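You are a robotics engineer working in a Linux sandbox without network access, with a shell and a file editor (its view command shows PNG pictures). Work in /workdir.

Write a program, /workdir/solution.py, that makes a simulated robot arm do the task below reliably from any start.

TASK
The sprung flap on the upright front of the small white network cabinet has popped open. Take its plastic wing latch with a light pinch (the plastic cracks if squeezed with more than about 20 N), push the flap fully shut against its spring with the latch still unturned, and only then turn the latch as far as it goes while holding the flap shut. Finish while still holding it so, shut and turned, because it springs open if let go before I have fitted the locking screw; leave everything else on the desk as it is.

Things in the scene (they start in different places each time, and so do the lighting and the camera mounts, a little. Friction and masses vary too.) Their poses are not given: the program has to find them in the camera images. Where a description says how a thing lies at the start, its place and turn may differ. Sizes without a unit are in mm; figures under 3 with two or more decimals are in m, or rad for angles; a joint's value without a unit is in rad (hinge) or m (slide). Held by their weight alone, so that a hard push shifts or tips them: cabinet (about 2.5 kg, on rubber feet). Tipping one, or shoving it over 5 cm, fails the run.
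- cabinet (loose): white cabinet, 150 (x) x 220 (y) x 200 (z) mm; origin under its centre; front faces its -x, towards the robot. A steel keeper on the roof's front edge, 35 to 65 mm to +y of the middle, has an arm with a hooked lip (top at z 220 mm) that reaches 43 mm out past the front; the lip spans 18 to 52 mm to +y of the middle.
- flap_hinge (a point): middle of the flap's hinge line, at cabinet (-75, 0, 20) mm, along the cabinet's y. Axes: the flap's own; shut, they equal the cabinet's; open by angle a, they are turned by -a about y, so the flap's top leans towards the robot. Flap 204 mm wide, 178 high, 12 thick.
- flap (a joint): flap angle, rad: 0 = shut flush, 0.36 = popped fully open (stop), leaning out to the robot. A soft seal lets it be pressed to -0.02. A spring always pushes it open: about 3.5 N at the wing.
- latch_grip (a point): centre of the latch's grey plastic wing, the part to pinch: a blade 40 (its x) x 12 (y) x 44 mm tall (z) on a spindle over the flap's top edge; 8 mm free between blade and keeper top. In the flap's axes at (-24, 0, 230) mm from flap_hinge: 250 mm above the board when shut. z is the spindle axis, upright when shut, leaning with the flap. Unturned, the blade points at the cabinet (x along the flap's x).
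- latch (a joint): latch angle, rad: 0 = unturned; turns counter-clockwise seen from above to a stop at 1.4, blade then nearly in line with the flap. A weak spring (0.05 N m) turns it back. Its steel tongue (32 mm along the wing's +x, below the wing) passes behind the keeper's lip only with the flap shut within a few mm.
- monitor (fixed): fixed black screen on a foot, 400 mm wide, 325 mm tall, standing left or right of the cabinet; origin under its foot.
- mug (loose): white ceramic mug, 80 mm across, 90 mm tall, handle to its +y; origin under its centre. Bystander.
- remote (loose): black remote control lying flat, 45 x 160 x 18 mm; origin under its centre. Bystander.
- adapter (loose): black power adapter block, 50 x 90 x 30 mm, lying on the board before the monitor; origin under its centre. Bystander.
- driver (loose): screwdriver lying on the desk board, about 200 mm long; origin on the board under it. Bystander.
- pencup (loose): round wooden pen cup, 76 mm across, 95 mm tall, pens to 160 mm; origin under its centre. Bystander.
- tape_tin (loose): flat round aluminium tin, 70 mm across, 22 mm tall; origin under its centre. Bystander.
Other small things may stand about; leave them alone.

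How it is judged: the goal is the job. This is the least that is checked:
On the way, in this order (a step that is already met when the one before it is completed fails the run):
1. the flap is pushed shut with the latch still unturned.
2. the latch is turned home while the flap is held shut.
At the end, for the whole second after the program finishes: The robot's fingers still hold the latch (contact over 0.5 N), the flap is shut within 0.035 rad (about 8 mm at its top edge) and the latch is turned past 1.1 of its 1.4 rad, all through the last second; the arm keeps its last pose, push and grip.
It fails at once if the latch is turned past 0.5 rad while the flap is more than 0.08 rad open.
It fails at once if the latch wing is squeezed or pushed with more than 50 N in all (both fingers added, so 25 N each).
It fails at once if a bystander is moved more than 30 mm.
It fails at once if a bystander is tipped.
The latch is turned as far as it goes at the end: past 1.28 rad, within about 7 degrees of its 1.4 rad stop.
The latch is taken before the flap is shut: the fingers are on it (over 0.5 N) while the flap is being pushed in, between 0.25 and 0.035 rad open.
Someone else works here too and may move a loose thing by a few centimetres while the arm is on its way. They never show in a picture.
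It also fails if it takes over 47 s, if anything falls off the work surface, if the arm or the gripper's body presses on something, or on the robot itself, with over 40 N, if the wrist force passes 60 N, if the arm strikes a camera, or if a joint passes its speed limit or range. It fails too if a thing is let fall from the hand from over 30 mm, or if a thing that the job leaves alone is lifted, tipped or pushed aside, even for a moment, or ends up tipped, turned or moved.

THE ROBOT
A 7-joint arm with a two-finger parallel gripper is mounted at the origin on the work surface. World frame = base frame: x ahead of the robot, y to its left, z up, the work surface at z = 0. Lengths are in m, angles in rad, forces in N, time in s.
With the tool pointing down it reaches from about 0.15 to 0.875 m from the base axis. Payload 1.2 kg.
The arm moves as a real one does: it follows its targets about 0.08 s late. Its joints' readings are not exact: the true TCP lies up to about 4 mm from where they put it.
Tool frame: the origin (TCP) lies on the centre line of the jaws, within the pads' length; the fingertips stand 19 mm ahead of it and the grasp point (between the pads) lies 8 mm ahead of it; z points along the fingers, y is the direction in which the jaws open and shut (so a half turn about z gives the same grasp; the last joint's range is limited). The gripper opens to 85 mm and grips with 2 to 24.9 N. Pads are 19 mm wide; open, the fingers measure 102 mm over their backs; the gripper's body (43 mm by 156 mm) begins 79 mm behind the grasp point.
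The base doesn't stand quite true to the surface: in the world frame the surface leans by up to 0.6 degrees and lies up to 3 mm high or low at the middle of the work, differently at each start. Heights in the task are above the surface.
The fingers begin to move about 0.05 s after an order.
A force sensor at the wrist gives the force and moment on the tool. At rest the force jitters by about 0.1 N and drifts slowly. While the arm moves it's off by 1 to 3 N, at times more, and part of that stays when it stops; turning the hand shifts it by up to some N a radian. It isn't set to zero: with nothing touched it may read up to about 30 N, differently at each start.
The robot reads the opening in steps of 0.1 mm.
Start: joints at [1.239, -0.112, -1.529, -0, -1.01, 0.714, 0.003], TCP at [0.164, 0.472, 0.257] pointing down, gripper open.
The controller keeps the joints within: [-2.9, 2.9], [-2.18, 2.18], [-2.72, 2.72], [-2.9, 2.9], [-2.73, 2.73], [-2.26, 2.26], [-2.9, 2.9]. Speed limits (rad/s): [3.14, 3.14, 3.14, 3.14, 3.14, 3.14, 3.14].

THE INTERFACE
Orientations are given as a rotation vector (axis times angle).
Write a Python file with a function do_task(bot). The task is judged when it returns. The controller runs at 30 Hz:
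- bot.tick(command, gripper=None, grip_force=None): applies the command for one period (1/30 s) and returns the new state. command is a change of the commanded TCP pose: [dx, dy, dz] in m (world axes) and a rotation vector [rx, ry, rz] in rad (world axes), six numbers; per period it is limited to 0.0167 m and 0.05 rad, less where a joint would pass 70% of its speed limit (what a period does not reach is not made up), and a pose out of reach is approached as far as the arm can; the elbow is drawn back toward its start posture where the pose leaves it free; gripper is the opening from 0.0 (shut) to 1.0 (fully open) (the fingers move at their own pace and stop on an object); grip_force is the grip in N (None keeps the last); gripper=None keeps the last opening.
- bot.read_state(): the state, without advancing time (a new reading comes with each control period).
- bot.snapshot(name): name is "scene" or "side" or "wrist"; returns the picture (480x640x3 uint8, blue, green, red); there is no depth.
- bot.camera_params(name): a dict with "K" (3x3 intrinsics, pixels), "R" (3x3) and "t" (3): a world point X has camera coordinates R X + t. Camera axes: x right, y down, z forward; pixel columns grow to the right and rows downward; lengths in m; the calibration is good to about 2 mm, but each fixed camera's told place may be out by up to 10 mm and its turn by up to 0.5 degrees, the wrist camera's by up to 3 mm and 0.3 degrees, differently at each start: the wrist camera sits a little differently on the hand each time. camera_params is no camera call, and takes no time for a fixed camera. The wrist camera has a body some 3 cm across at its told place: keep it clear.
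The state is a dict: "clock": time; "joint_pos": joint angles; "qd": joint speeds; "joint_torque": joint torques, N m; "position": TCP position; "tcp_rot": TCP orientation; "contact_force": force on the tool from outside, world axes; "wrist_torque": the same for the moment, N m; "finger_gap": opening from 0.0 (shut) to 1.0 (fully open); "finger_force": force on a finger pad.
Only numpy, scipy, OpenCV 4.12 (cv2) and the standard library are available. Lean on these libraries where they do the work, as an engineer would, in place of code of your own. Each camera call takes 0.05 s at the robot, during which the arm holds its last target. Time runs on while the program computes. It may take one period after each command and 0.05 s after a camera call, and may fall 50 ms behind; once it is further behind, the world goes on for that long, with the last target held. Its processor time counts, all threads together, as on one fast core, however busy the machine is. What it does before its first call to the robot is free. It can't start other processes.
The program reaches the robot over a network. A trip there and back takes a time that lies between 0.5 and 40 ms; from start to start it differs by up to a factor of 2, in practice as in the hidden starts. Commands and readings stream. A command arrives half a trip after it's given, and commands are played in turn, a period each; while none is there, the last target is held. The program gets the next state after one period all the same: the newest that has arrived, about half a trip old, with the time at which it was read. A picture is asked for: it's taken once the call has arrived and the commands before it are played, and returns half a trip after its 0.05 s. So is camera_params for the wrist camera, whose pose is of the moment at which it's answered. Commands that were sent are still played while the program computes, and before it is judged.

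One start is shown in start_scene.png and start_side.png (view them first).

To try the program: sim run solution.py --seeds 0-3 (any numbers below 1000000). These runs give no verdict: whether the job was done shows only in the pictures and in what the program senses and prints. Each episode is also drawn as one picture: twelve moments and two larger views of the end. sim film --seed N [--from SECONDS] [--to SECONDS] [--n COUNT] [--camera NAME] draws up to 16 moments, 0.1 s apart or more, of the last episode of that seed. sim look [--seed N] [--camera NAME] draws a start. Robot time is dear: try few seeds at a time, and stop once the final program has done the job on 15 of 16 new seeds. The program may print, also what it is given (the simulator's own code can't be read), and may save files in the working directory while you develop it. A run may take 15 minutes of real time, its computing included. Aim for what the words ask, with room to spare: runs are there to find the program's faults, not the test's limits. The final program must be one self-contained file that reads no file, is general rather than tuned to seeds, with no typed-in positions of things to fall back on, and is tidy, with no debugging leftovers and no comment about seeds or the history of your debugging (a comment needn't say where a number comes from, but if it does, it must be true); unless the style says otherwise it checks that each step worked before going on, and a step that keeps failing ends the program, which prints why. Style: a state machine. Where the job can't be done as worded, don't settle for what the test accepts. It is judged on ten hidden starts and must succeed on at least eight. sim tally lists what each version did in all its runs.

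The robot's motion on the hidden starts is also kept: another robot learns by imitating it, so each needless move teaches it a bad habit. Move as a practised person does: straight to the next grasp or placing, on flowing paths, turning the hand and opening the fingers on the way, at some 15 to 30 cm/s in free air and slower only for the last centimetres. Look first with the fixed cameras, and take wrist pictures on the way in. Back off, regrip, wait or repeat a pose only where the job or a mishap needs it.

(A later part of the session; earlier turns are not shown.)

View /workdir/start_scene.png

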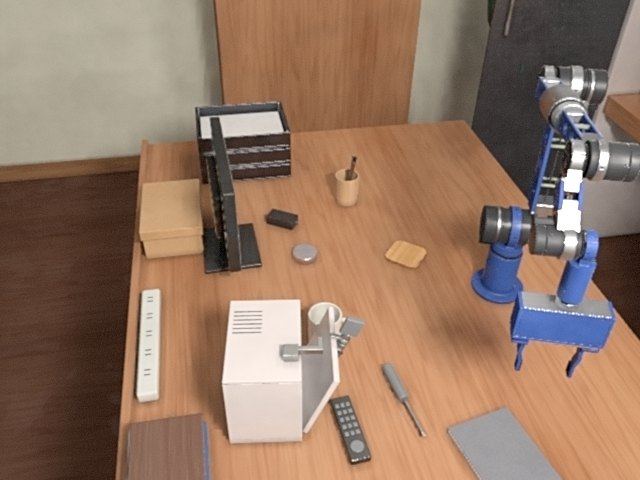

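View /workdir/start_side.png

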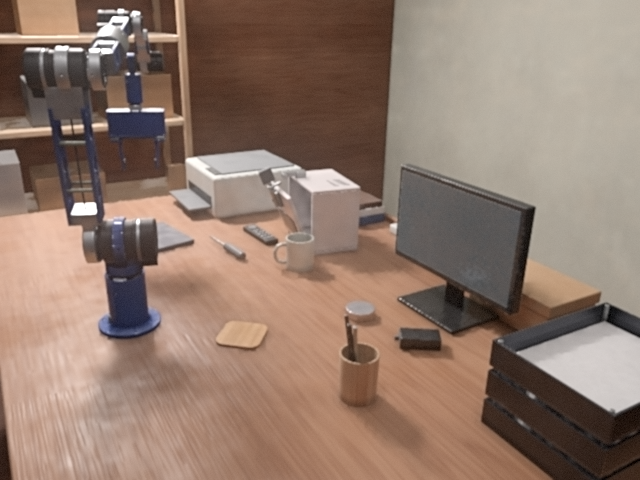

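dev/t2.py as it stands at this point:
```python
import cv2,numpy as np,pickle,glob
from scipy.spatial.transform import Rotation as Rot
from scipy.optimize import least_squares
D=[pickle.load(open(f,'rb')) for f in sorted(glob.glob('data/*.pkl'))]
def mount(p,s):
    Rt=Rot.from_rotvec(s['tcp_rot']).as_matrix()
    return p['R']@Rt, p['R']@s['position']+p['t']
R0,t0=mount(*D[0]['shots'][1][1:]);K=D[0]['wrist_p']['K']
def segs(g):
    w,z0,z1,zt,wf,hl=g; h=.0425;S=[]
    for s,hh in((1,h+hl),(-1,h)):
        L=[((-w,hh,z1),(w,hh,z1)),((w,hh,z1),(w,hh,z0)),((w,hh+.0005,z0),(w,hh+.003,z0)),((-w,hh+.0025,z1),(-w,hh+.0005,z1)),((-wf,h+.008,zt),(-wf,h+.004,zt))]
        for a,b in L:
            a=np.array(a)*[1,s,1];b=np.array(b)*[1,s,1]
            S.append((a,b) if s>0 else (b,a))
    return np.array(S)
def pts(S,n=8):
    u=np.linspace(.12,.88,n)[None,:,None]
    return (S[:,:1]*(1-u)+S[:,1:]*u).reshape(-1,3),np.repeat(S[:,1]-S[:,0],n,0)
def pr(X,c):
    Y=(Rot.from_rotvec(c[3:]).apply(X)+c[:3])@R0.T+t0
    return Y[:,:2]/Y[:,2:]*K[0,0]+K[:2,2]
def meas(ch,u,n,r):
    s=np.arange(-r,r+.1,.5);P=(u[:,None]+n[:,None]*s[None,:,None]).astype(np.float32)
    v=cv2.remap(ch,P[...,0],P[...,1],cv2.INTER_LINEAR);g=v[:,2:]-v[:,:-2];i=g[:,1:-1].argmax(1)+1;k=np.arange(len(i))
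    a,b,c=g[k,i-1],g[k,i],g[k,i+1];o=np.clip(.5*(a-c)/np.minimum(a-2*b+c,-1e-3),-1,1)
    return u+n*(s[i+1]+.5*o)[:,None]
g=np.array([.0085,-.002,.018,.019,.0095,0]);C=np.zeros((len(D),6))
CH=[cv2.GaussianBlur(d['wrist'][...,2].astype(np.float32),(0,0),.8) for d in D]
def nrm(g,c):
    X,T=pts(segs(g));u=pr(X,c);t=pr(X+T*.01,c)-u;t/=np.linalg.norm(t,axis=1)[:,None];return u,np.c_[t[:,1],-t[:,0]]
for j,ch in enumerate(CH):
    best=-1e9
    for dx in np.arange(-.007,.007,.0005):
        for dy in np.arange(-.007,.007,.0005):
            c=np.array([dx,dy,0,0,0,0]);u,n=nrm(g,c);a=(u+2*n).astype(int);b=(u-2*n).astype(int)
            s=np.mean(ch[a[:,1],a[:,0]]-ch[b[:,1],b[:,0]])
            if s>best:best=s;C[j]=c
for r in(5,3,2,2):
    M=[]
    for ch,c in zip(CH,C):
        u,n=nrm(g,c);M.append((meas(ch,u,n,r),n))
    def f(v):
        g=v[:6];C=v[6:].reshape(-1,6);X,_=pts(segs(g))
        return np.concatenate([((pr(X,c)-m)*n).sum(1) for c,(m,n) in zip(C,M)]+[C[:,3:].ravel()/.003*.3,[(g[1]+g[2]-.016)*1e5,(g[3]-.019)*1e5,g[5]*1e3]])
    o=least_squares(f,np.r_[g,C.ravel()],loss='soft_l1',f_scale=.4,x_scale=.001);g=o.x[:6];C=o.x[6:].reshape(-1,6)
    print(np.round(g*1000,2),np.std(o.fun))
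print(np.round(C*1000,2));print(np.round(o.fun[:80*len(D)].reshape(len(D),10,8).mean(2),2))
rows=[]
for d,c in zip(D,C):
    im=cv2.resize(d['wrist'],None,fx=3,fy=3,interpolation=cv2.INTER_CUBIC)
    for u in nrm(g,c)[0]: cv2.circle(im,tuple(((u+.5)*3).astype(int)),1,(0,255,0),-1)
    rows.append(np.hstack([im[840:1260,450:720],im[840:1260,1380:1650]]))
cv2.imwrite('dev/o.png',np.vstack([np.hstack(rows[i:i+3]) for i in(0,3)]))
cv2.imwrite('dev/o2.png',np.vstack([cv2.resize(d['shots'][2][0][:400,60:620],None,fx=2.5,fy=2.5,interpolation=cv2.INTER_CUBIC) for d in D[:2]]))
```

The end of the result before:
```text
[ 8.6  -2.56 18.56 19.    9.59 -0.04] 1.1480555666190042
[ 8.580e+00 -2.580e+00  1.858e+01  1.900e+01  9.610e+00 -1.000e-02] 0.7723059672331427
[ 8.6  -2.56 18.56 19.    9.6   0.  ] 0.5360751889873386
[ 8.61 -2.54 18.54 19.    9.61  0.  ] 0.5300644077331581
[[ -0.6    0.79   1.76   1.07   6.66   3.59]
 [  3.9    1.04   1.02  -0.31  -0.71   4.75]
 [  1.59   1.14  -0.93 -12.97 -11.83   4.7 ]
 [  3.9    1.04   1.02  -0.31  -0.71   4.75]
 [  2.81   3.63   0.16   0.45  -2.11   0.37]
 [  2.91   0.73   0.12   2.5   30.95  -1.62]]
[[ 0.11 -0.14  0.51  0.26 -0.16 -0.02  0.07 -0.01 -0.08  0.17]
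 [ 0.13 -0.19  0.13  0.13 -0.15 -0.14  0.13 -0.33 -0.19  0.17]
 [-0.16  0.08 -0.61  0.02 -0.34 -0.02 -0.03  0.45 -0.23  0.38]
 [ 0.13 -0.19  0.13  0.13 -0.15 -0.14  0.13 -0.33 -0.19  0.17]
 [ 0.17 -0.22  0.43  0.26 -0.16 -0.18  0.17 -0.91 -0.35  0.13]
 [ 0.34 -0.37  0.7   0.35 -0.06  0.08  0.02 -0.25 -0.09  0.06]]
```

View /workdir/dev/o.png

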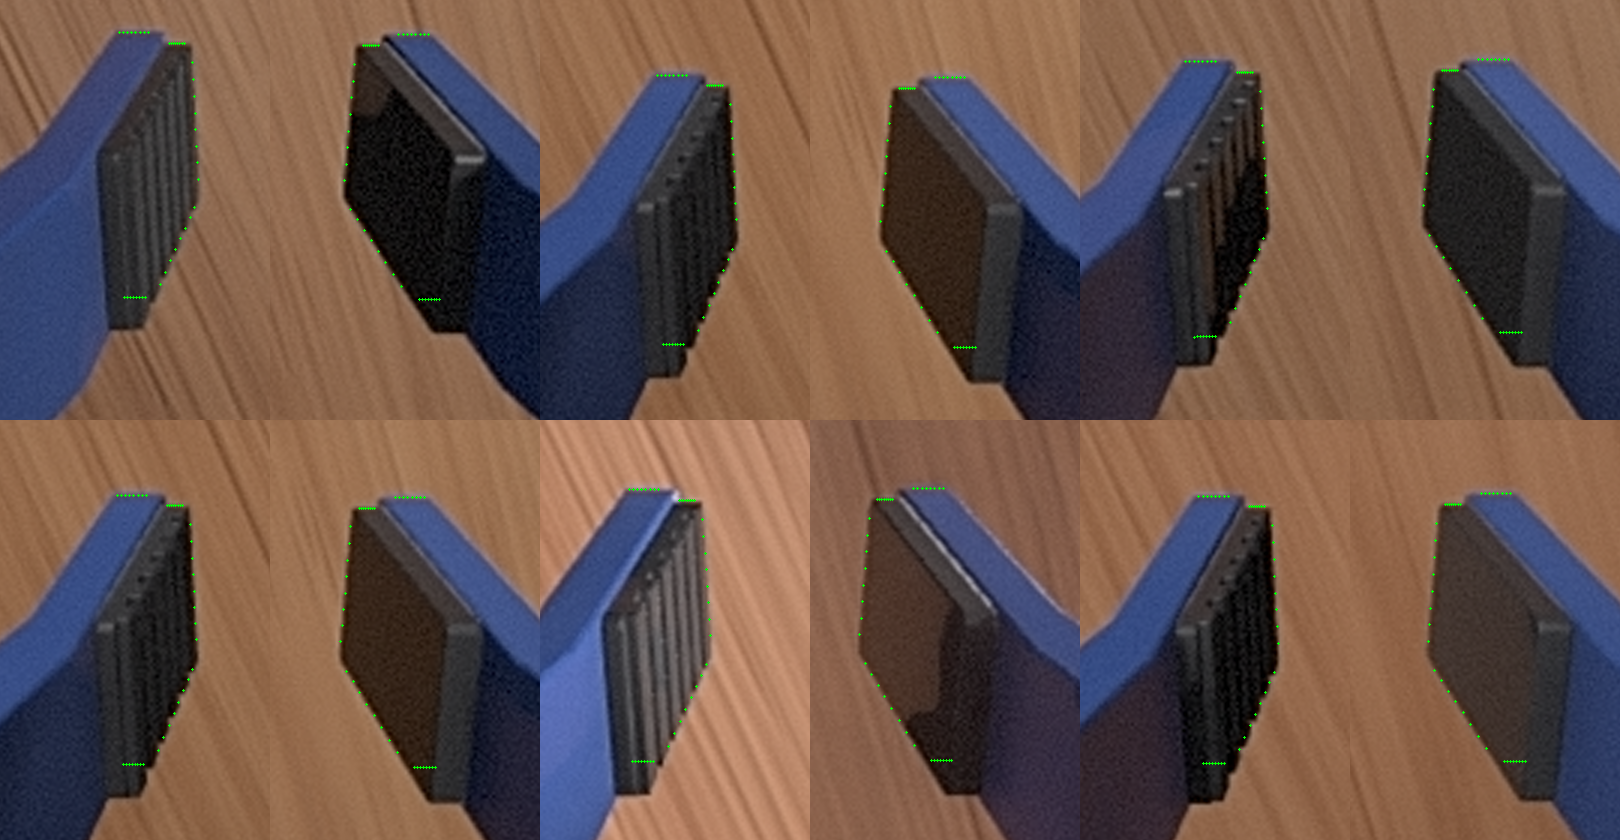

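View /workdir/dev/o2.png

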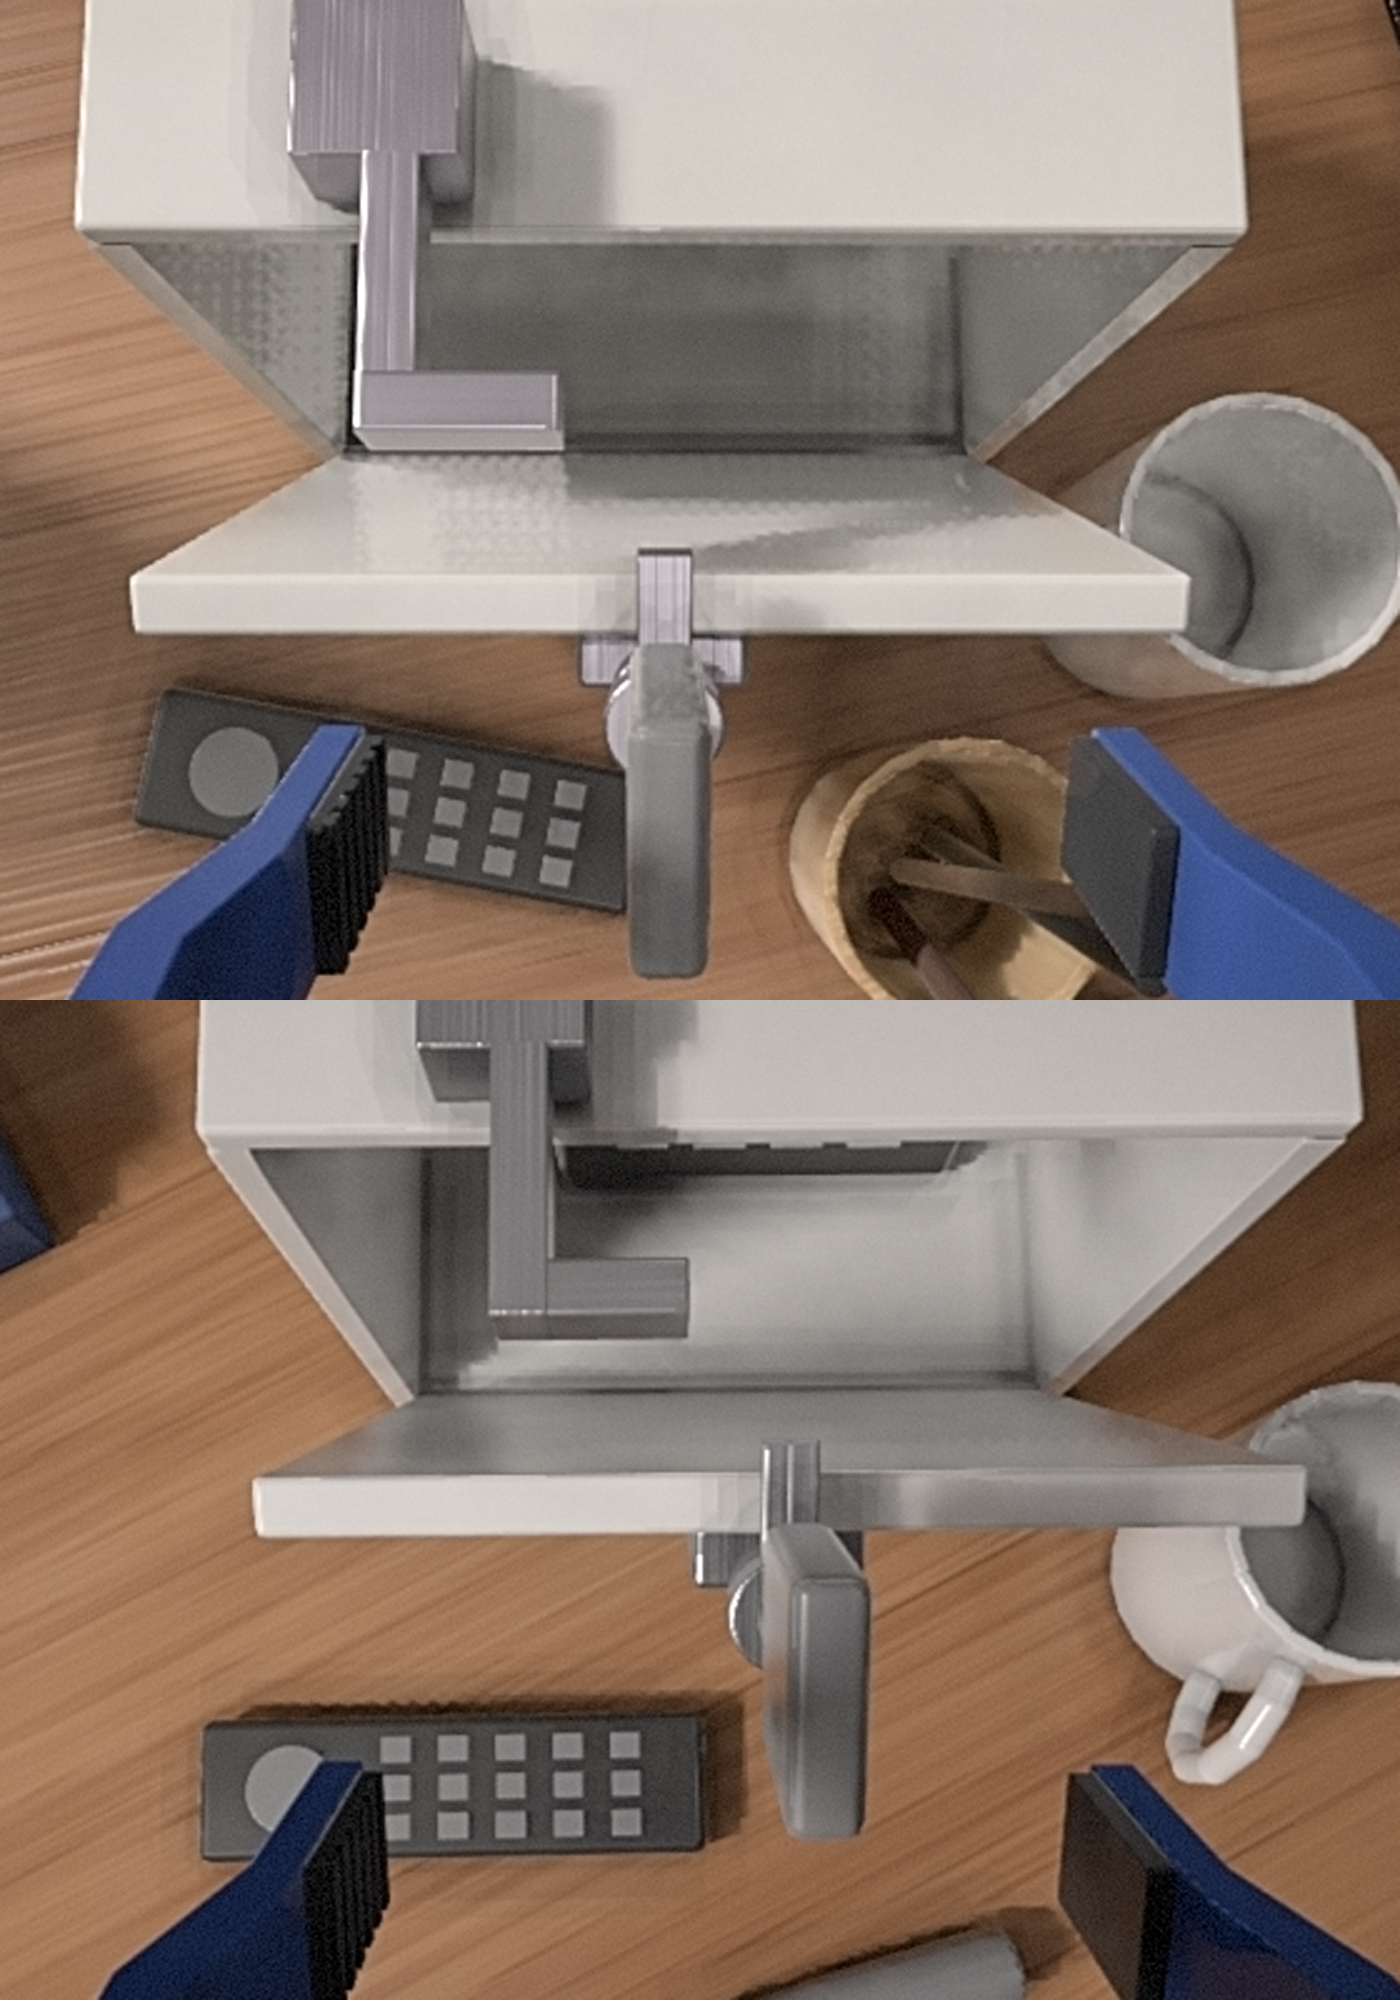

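```bash
cd /workdir; sed -i 's/g=np.array(\[.0085,-.002,.018/g=np.array([.0085,-.009,.0185/; s/(g\[1\]+g\[2\]-.016)\*1e5/(g[2]-.0185)*1e5/; s/C\[:,3:\].ravel()\/.003\*.3/C[:,3:].ravel()\/.003*1./' dev/t2.py; cat >> dev/t2.py <<'E'
# cabinet
def csegs(q,a):
    fx0,fx1,fz,rx,hw,fw=q
    Rf=Rot.from_rotvec([0,-a,0]);F=lambda *p:Rf.apply(p)+[-.075,0,.02]
    S=[((-.07,hw,.2),(.0,hw,.2)),((.0,-hw,.2),(-.07,-hw,.2)),((rx,-.1,.2),(rx,.02,.2)),((rx,.07,.2),(rx,.1,.2)),
       ((-.075,hw,.08),(-.075,hw,.19)),((-.075,-hw,.19),(-.075,-hw,.08)),
       (F(fx0,-fw,fz),F(fx0,-.025,fz)),(F(fx0,.025,fz),F(fx0,fw,fz)),
       (F(fx1,fw,fz),F(fx1,.025,fz)),(F(fx1,-.025,fz),F(fx1,-fw,fz)),
       (F(fx0,fw,fz),F(fx1,fw,fz)),(F(fx1,-fw,fz),F(fx0,-fw,fz)),
       (F(fx1,fw,fz),F(fx1,fw,.05)),(F(fx1,-fw,.05),F(fx1,-fw,fz))]
    return np.array(S)
def wpr(X,pose,c,s):
    Xw=Rot.from_rotvec(pose[3:6]).apply(X)+pose[:3]
    return pr(Rot.from_rotvec(s['tcp_rot']).inv().apply(Xw-s['position']),c)
q=np.array([-.012,0,.178,-.075,.11,.102])
V=[];P=[]
for d,c in zip(D[:2],C):
    for im,p,s in d['shots'][:3]:
        V.append((im,cv2.GaussianBlur(im[...,0].astype(np.float32),(0,0),.8),c,s));x,y,a=d['coarse'];P.append([x,y,0,0,0,a,.36])
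P=np.array(P)
def cn(q,p,c,s):
    X,T=pts(csegs(q,p[6]));u=wpr(X,p,c,s);t=wpr(X+T*.01,p,c,s)-u;t/=np.linalg.norm(t,axis=1)[:,None];return u,np.c_[t[:,1],-t[:,0]]
for j,(im,ch,c,s) in enumerate(V):
    best=-1e9;p0=P[j].copy()
    for dx in np.arange(-.03,.03,.002):
      for dy in np.arange(-.02,.02,.002):
        for da in(-.03,0,.03):
            p=p0+[dx,dy,0,0,0,da,0];u,n=cn(q,p,c,s);a=np.clip(u+3*n,0,[639,479]).astype(int);b=np.clip(u-3*n,0,[639,479]).astype(int)
            sc=np.mean(np.clip(ch[b[:,1],b[:,0]]-ch[a[:,1],a[:,0]],-40,40))
            if sc>best:best=sc;P[j]=p
for it,r in enumerate((8,6,4,3,3,2)):
    M=[]
    for (im,ch,c,s),p in zip(V,P):
        u,n=cn(q,p,c,s);M.append((meas(-ch,u,n,r),n*((u[:,1:]>3)&(u[:,:1]<636))))
    def f(v):
        qq=v[:6];PP=v[6:].reshape(-1,7)
        return np.concatenate([((wpr(pts(csegs(qq,p[6]))[0],p,vv[2],vv[3])-m)*n).sum(1) for p,vv,(m,n) in zip(PP,V,M)]+[PP[:,3:5].ravel()/.01,(PP[:,6]-.36)/.0002,[(qq[4]-.11)*1e5,(qq[2]-.178)*1e3]])
    o=least_squares(f,np.r_[q,P.ravel()],loss='soft_l1',f_scale=.5,x_scale=.001,max_nfev=15);q=o.x[:6];P=o.x[6:].reshape(-1,7)
    print(np.round(q*1000,2))
np.set_printoptions(suppress=True,linewidth=150)
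print(np.round(P,4));print(np.round(np.median(o.fun[:112*6].reshape(6,14,8),2),1))
rows=[]
for (im,ch,c,s),p in zip(V,P):
    im=cv2.resize(im,None,fx=2,fy=2,interpolation=cv2.INTER_CUBIC)
    for u in cn(q,p,c,s)[0]: cv2.circle(im,tuple(((u+.5)*2).astype(int)),1,(0,0,255),-1)
    B=np.array([(-.024+i*.02,j*.006,.23+k*.022) for i in(-1,1) for j in(-1,1) for k in(-1,1)]);B=Rot.from_rotvec([0,-.36,0]).apply(B)+[-.075,0,.02]
    B=np.r_[B,[(-.118,.018,.22),(-.118,.052,.22)]]
    for u in wpr(B,p,c,s): cv2.circle(im,tuple(((u+.5)*2).astype(int)),2,(0,255,0),-1)
    rows.append(im[:800,160:1240])
cv2.imwrite('dev/o.png',np.vstack([np.hstack([rows[i],rows[i+3]]) for i in(0,2)]))
E
python3 dev/t2.py
```

View /workdir/dev/o.png

```text
[ 8.59 -8.45 18.5  19.    9.56 -0.02] 0.667865497295899
[ 8.6  -8.39 18.5  19.    9.59 -0.  ] 0.27099552185995573
[ 8.6  -8.4  18.5  19.    9.58 -0.  ] 0.2803319944197083
[ 8.59 -8.4  18.5  19.    9.59 -0.  ] 0.27921830194016
[[-0.53  0.78  1.85  0.58  1.25  4.01]
 [ 3.89  1.07  1.08  0.98 -0.27  4.8 ]
 [ 1.45  1.48 -0.65  0.15  0.14  0.78]
 [ 3.89  1.07  1.08  0.98 -0.27  4.8 ]
 [ 2.78  3.62  0.24 -0.21 -0.1   0.32]
 [ 3.27  0.62 -0.14 -1.75 -0.2  -0.21]]
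[[ 0.18 -0.1   0.24  0.33 -0.13 -0.01  0.11 -0.01 -0.06  0.22]
 [ 0.17 -0.28  0.31  0.23 -0.12 -0.15  0.1  -0.38 -0.33  0.09]
 [ 0.22 -0.31  0.29  0.19 -0.06 -0.1   0.13 -0.2  -0.33  0.19]
 [ 0.17 -0.28  0.31  0.23 -0.12 -0.15  0.1  -0.38 -0.33  0.09]
 [ 0.19 -0.24  0.14  0.24 -0.19 -0.14  0.13 -0.17 -0.31  0.2 ]
 [ 0.18 -0.29  0.    0.15 -0.26 -0.18  0.15 -0.06 -0.11  0.14]]
[-10.84   0.39 181.03 -75.81 110.   100.68]
[ -9.74   1.3  185.65 -75.14 110.    99.34]
[ -9.79   1.23 185.18 -74.9  110.    99.5 ]
[ -9.94   1.12 184.43 -74.86 110.    99.72]
[-10.09   1.02 183.43 -74.72 110.   100.05]
[-10.24   0.95 182.29 -74.55 110.   100.35]
[[ 0.5821 -0.367  -0.007   0.0082  0.0105 -0.2185  0.3601]
 [ 0.5817 -0.3671 -0.0077  0.011   0.0102 -0.2194  0.3601]
 [ 0.5814 -0.3663 -0.0077  0.0173  0.0121 -0.2171  0.36  ]
 [ 0.7004  0.1058 -0.0032 -0.0094  0.0082 -0.4682  0.3599]
 [ 0.6986  0.1062 -0.0048 -0.0165  0.0179 -0.4673  0.36  ]
 [ 0.6988  0.1054 -0.005  -0.0177  0.0171 -0.4678  0.36  ]]
[[ 0.4  0.   0.9  0.4 -0.4 -0.2 -0.8 -0.3  0.1 -0.3 -0.   0.3  0.  -0. ]
 [ 0.1 -0.   1.4  0.7 -0.6 -0.2 -0.5 -0.3  0.  -0.3  0.2  0.5  0.4 -0. ]
 [-0.1  0.5  0.6  0.   0.2 -0.1 -0.3  0.1 -0.1 -0.   0.  -1.4  0.2  0.3]
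 [ 0.  -0.5 -0.9 -1.7  0.2  0.4  0.1  0.2 -0.4 -0.5 -0.8 -0.1  1.1  0.1]
 [ 0.   0.  -0.2 -1.3  0.2  0.4  0.8  0.2 -0.6  0.3 -0.5 -0.1  0.7  0.2]
 [ 0.   0.   0.4 -1.9  0.3  0.4  0.9  0.1 -0.7  0.  -0.3  0.   0.7  0.2]]
```

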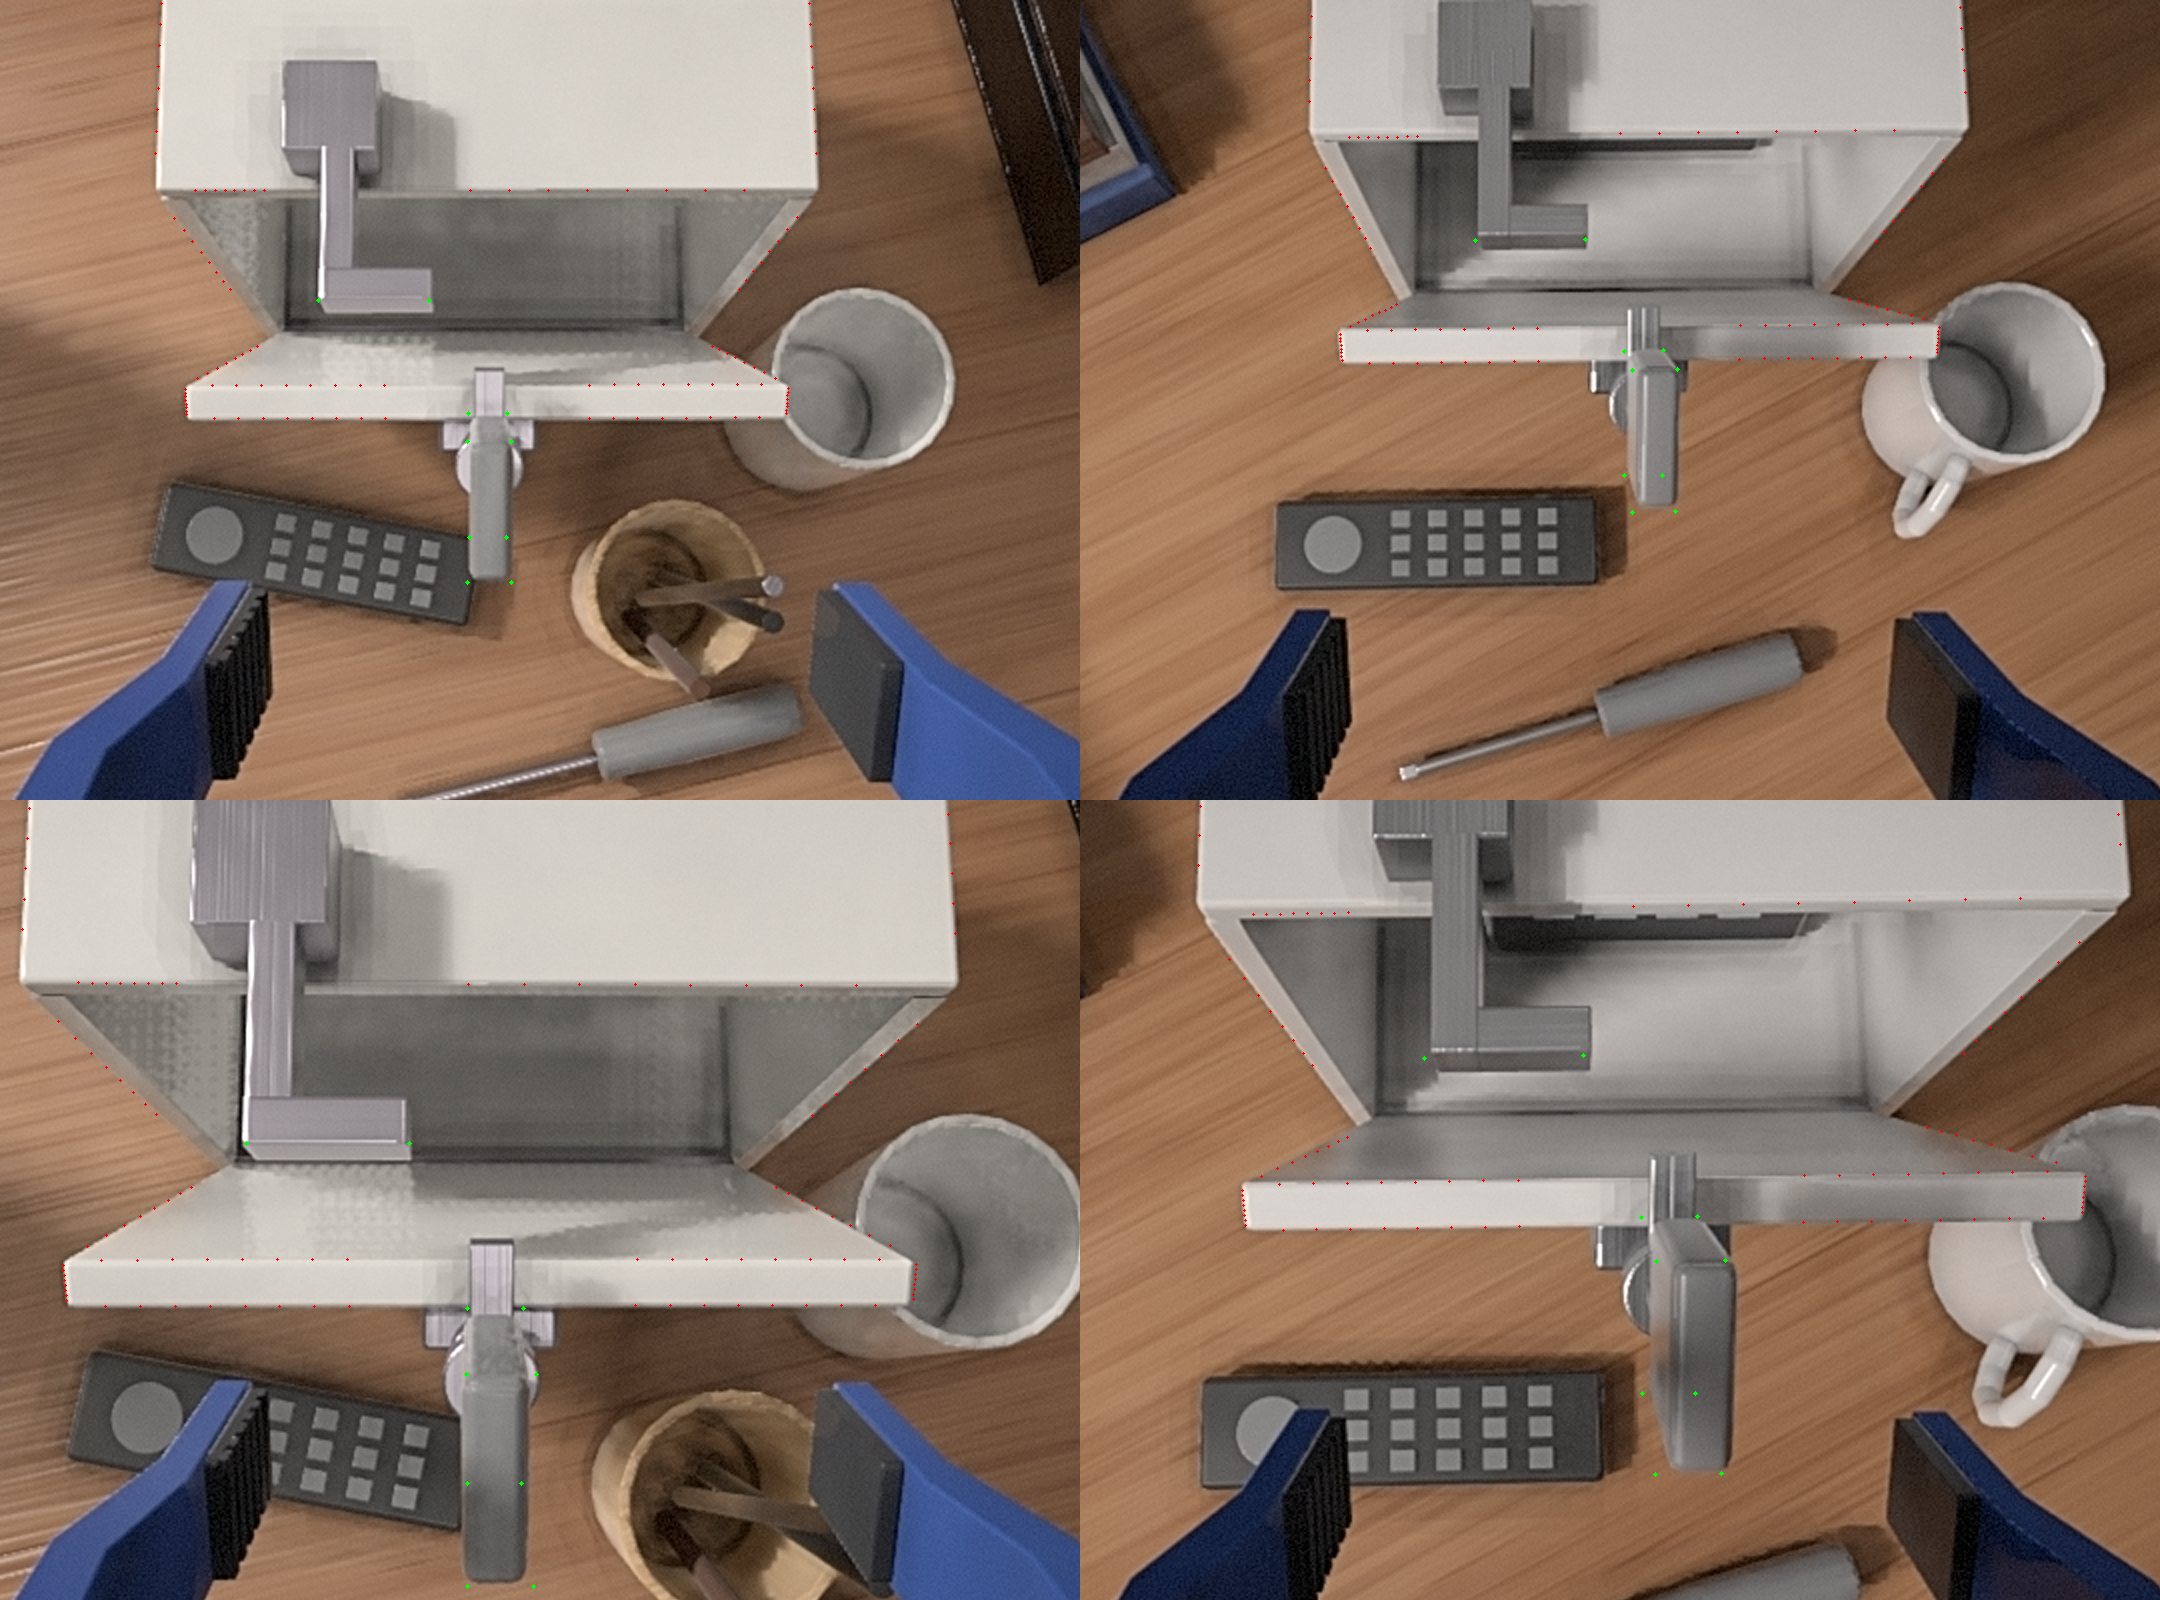

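```bash
cd /workdir; python3 -c "import matplotlib" ; cat > dev/t3.py <<'E'
import numpy as np,pickle
from scipy.spatial.transform import Rotation as Rot
np.set_printoptions(suppress=True,linewidth=170,precision=2)
d=pickle.load(open('data/fly_123.pkl','rb'))
for i,(s,p,r) in enumerate(d['log']):
    if i<6 or i%6==0 or 80<i<122: print(i,round(s['clock'],3),p*1000,(s['position']-p)*1000,(Rot.from_rotvec(s['tcp_rot'])*Rot.from_rotvec(r).inv()).as_rotvec()*1000,s['contact_force'],s['wrist_torque']*100)
print([s['clock'] for _,_,s in d['shots']])
E
python3 dev/t3.py
```

```text
0 0.25 [162.65 469.97 252.92] [-0.18 -0.02 -0.14] [-0.42  0.29  0.68] [ -0.5   -4.56 -15.85] [ -9.14 -21.83   6.17]
1 0.283 [163.06 469.67 253.22] [-0.54  0.28 -0.46] [-0.61  0.75  2.79] [ -0.57  -4.45 -16.12] [ -8.84 -21.5    5.56]
2 0.317 [163.73 469.18 253.73] [-1.2   0.87 -0.88] [-0.56  1.44  6.17] [ -0.51  -4.26 -16.05] [ -8.5  -21.97   5.73]
3 0.35 [164.66 468.5  254.42] [-2.03  1.43 -1.58] [-1.24  2.19  9.85] [ -0.63  -4.34 -16.24] [ -7.98 -21.4    5.78]
4 0.383 [165.84 467.64 255.29] [-3.    2.04 -2.22] [-2.07  2.8  13.97] [ -0.67  -4.37 -16.47] [ -8.02 -20.95   6.51]
5 0.417 [167.27 466.59 256.34] [-4.1   2.77 -2.62] [-2.4   3.11 18.52] [ -0.61  -4.25 -16.68] [ -8.58 -21.08   6.14]
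6 0.45 [168.93 465.38 257.57] [-5.35  3.71 -2.82] [-1.7   3.85 23.4 ] [ -1.04  -4.09 -16.45] [ -5.95 -16.54   5.97]
12 0.65 [183.53 454.7  268.02] [-6.58  6.72 -2.76] [ 1.3  3.4 39.5] [ -1.24  -3.7  -15.94] [-10.66 -19.66   6.16]
18 0.85 [205.03 438.97 282.55] [-8.26  8.65 -2.41] [ 1.74  4.51 51.19] [ -0.73  -4.53 -15.85] [-12.1  -17.22   6.84]
24 1.05 [231.99 419.24 299.29] [-10.72   9.09  -2.97] [-3.69  7.87 61.68] [ -0.97  -5.11 -15.7 ] [-15.27 -15.22   6.81]
30 1.25 [263.   396.56 316.51] [-12.32  10.17  -2.92] [-5.72  9.1  69.4 ] [ -1.4   -5.37 -16.4 ] [-17.92 -10.98   6.68]
36 1.45 [296.62 371.97 332.74] [-13.41  10.88  -2.33] [-7.7   9.87 74.1 ] [ -1.44  -4.83 -16.94] [-19.65  -6.68   6.22]
42 1.65 [331.43 346.5  346.85] [-13.94  11.07  -1.33] [-9.33 10.35 73.67] [ -2.15  -5.15 -15.95] [-20.84  -1.42   5.58]
48 1.85 [366.   321.21 358.16] [-14.4   10.24   0.53] [-9.27 10.03 66.66] [ -2.16  -5.26 -16.24] [-21.89   4.15   5.14]
54 2.05 [398.9  297.13 366.43] [-13.92   9.57   2.71] [-8.62  8.14 61.41] [ -2.49  -5.84 -15.71] [-20.57   8.99   4.82]
60 2.25 [428.72 275.32 371.8 ] [-12.59   8.41   3.82] [-9.3   7.07 53.1 ] [ -3.72  -5.75 -15.74] [-18.65  13.09   4.33]
66 2.45 [454.02 256.81 374.79] [-10.14   6.01   4.69] [-9.41  5.38 40.03] [ -3.75  -5.27 -16.13] [-16.96  16.81   3.89]
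72 2.65 [473.38 242.65 376.11] [-6.92  2.65  5.22] [-9.06  3.02 23.08] [ -3.59  -4.75 -16.45] [-14.17  19.43   2.98]
78 2.85 [485.36 233.88 376.49] [-3.22  1.4   5.4 ] [-8.74 -1.5  10.66] [ -4.04  -4.76 -16.18] [-14.44  20.4    3.02]
81 2.95 [488.14 231.85 376.54] [-1.04  1.36  5.07] [-8.29 -4.26  4.56] [ -3.75  -5.17 -16.01] [-13.03  20.73   2.75]
82 2.983 [488.55 231.55 376.54] [-0.36  1.3   4.93] [-8.12 -5.06  2.34] [ -3.67  -5.07 -16.12] [-14.2   21.3    2.56]
83 3.017 [488.69 231.45 376.55] [0.34 1.15 4.88] [-7.95 -5.95 -0.22] [ -3.62  -5.13 -16.23] [-13.17  21.37   3.05]
84 3.05 [488.69 231.45 376.55] [0.91 1.07 4.79] [-7.82 -6.69 -2.16] [ -3.64  -5.3  -16.02] [-13.21  21.3    2.72]
85 3.083 [488.69 231.45 376.55] [1.2  1.18 4.7 ] [-7.66 -7.05 -2.96] [ -3.67  -5.01 -16.09] [-13.1   21.77   2.64]
86 3.117 [488.69 231.45 376.55] [1.33 1.33 4.69] [-7.57 -7.27 -3.07] [ -3.75  -4.94 -16.09] [-12.28  22.46   3.17]
87 3.15 [488.69 231.45 376.55] [1.4  1.44 4.66] [-7.56 -7.42 -3.01] [ -3.63  -5.01 -16.02] [-12.3   22.1    3.32]
88 3.183 [488.69 231.45 376.55] [1.44 1.59 4.67] [-7.59 -7.61 -2.67] [ -3.73  -5.04 -16.04] [-12.59  21.93   2.93]
89 3.217 [488.69 231.45 376.55] [1.47 1.78 4.65] [-7.48 -7.75 -2.42] [ -3.84  -5.18 -16.09] [-11.86  22.81   2.28]
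90 3.25 [488.69 231.45 376.55] [1.45 1.94 4.66] [-7.51 -7.87 -2.06] [ -3.84  -5.1  -16.04] [-13.25  22.66   2.5 ]
91 3.283 [488.69 231.45 376.55] [1.43 2.11 4.67] [-7.47 -7.99 -1.72] [ -3.72  -5.06 -16.16] [-12.29  22.64   2.83]
92 3.383 [488.86 231.36 376.04] [1.13 2.81 5.22] [-7.33 -8.35 -0.51] [ -3.77  -5.09 -15.95] [-13.37  22.84   2.69]
93 3.417 [489.33 231.11 374.62] [0.58 3.33 6.66] [-7.2  -8.49  0.04] [ -3.76  -5.07 -16.08] [-13.44  23.05   2.47]
94 3.45 [490.08 230.73 372.39] [-0.06  4.13  8.94] [-6.72 -9.2   0.85] [ -4.01  -5.   -16.11] [-13.3   24.16   2.02]
95 3.483 [491.06 230.22 369.46] [-0.54  5.31 11.98] [ -5.58 -11.2    2.34] [ -4.16  -5.02 -15.69] [-13.76  24.65   1.96]
96 3.517 [492.23 229.61 365.95] [-0.77  6.87 14.97] [ -3.75 -14.04   4.54] [ -3.86  -4.28 -14.7 ] [-11.51  23.18   2.8 ]
97 3.55 [493.55 228.92 361.99] [-0.69  7.59 17.02] [ -2.72 -15.9    5.44] [ -3.34  -4.13 -15.21] [-9.58 20.11  4.2 ]
98 3.583 [494.99 228.17 357.67] [-1.09  7.05 18.06] [ -3.86 -15.32   4.3 ] [ -3.39  -4.98 -15.32] [-13.94  20.25   2.37]
99 3.617 [496.51 227.38 353.13] [-1.8   6.57 18.54] [ -4.96 -13.61   3.37] [ -4.58  -5.73 -15.63] [-14.82  25.01   1.39]
100 3.65 [498.06 226.57 348.47] [-1.98  6.5  18.7 ] [ -5.07 -13.12   3.12] [ -3.81  -5.5  -15.85] [-12.07  22.74   2.83]
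101 3.683 [499.62 225.76 343.81] [-1.95  6.38 18.54] [ -5.25 -12.78   2.9 ] [ -3.99  -5.72 -15.38] [-12.14  22.35   3.36]
102 3.717 [501.14 224.97 339.26] [-2.    6.02 18.03] [ -5.81 -11.86   2.27] [ -3.78  -5.42 -15.55] [-12.17  22.12   3.04]
103 3.75 [502.58 224.22 334.95] [-2.01  5.59 17.21] [ -6.48 -10.83   1.72] [ -4.03  -4.79 -15.68] [-13.12  22.92   2.62]
104 3.783 [503.9  223.53 330.98] [-1.83  5.12 16.13] [ -7.   -10.01   1.11] [ -4.43  -4.41 -15.77] [-12.43  22.87   3.32]
105 3.817 [505.07 222.92 327.48] [-1.54  4.72 14.83] [-7.35 -9.39  0.73] [ -3.83  -4.61 -15.7 ] [-12.86  22.24   2.12]
106 3.85 [506.05 222.41 324.55] [-1.13  4.19 13.34] [-7.69 -8.83  0.13] [ -4.11  -4.86 -15.4 ] [-12.83  22.9    2.43]
107 3.883 [506.8  222.02 322.32] [-0.61  3.56 11.61] [-7.97 -8.29 -0.53] [ -3.99  -4.45 -15.91] [-12.19  22.88   2.66]
108 3.917 [507.27 221.77 320.89] [0.03 2.78 9.61] [-8.28 -7.75 -1.38] [ -3.68  -4.49 -16.18] [-11.82  23.     2.31]
109 3.95 [507.44 221.69 320.39] [0.85 1.86 7.4 ] [-8.48 -7.36 -2.47] [ -3.33  -4.67 -16.29] [-12.4   22.71   2.71]
110 3.983 [507.44 221.69 320.39] [1.71 0.79 5.53] [-8.61 -7.1  -3.93] [ -3.3   -4.4  -16.67] [-11.7   22.98   3.36]
111 4.017 [507.44 221.69 320.39] [ 2.41 -0.36  4.51] [-8.73 -6.98 -5.8 ] [ -3.61  -4.73 -16.85] [-12.31  23.51   2.41]
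112 4.05 [507.44 221.69 320.39] [ 3.03 -1.4   4.28] [-9.17 -7.67 -7.62] [ -2.41  -6.34 -16.52] [-20.58  17.01   0.76]
113 4.083 [507.44 221.69 320.39] [ 2.9  -1.02  4.34] [-8.34 -7.62 -7.32] [ -3.86  -5.33 -16.16] [-13.48  25.06   1.18]
114 4.117 [507.44 221.69 320.39] [ 2.97 -0.08  4.37] [-7.8  -8.53 -5.41] [ -3.7   -5.13 -15.85] [-12.28  21.17   2.56]
115 4.15 [507.44 221.69 320.39] [2.8  0.71 4.47] [-7.46 -8.97 -3.9 ] [ -3.88  -4.84 -15.93] [-11.63  21.08   3.37]
116 4.183 [507.44 221.69 320.39] [2.37 1.33 4.47] [-7.65 -8.68 -2.64] [ -4.41  -4.99 -15.85] [-13.61  22.83   2.39]
117 4.217 [507.44 221.69 320.39] [2.08 2.12 4.37] [-7.62 -8.67 -1.07] [ -3.69  -4.81 -16.14] [-12.26  22.35   2.83]
118 4.308 [507.56 221.62 320.02] [1.62 3.15 4.76] [-7.25 -8.65  0.95] [ -3.43  -5.04 -16.12] [-12.66  21.06   3.09]
119 4.342 [507.92 221.44 318.95] [1.18 3.03 5.8 ] [-7.59 -8.25  0.41] [ -3.66  -5.24 -16.09] [-13.91  23.93   0.69]
120 4.375 [508.48 221.15 317.27] [0.86 3.38 7.47] [-7.23 -8.89  0.54] [ -3.9   -5.05 -15.74] [-13.26  22.09   2.02]
121 4.408 [509.21 220.76 315.08] [0.45 3.89 9.13] [-6.84 -9.57  1.  ] [ -3.95  -4.94 -15.69] [-12.09  21.72   2.98]
126 4.575 [514.47 218.03 299.33] [-1.38  4.92 13.9 ] [ -6.4  -10.2    1.82] [ -3.74  -4.55 -15.76] [-11.88  22.51   3.11]
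132 4.775 [520.46 214.91 281.4 ] [-0.74  3.56 10.65] [-7.94 -7.96  0.03] [ -3.18  -4.94 -16.46] [-12.59  22.03   2.34]
138 4.975 [521.5  214.37 278.28] [2.23 0.22 4.2 ] [-8.34 -7.38 -4.3 ] [ -4.    -5.12 -16.62] [-12.27  22.32   2.34]
144 5.233 [521.28 214.65 278.29] [2.33 1.3  4.3 ] [-6.91 -7.06 -1.97] [ -3.67  -4.97 -16.26] [-12.77  22.53   2.18]
150 5.433 [512.5  226.01 278.74] [ 7.95 -5.44  3.08] [ 6.4  20.75 -5.1 ] [ -3.65  -4.39 -15.99] [-10.27  21.66   3.03]
156 5.633 [496.89 246.2  279.55] [ 9.5  -6.88  3.  ] [13.71 33.52 -4.08] [ -3.96  -4.78 -16.07] [-11.6   26.04   3.43]
162 5.833 [482.64 264.63 280.28] [ 6.1  -1.3   2.89] [10.19 25.84  3.71] [ -3.55  -4.69 -16.17] [-11.61  28.03   3.26]
168 6.033 [477.73 270.97 280.54] [1.01 6.1  2.67] [-3.77 -0.45  9.81] [ -4.63  -4.03 -16.02] [-5.93 32.99  5.69]
174 6.233 [477.73 270.97 280.54] [1.07 4.24 4.09] [-7.67 -7.88  3.28] [ -3.86  -4.91 -16.33] [-8.97 30.33  4.56]
[3.35, 4.275, 5.2, 6.3333]
Traceback (most recent call last):
  File "<string>", line 1, in <module>
    import matplotlib
ModuleNotFoundError: No module named 'matplotlib'
```

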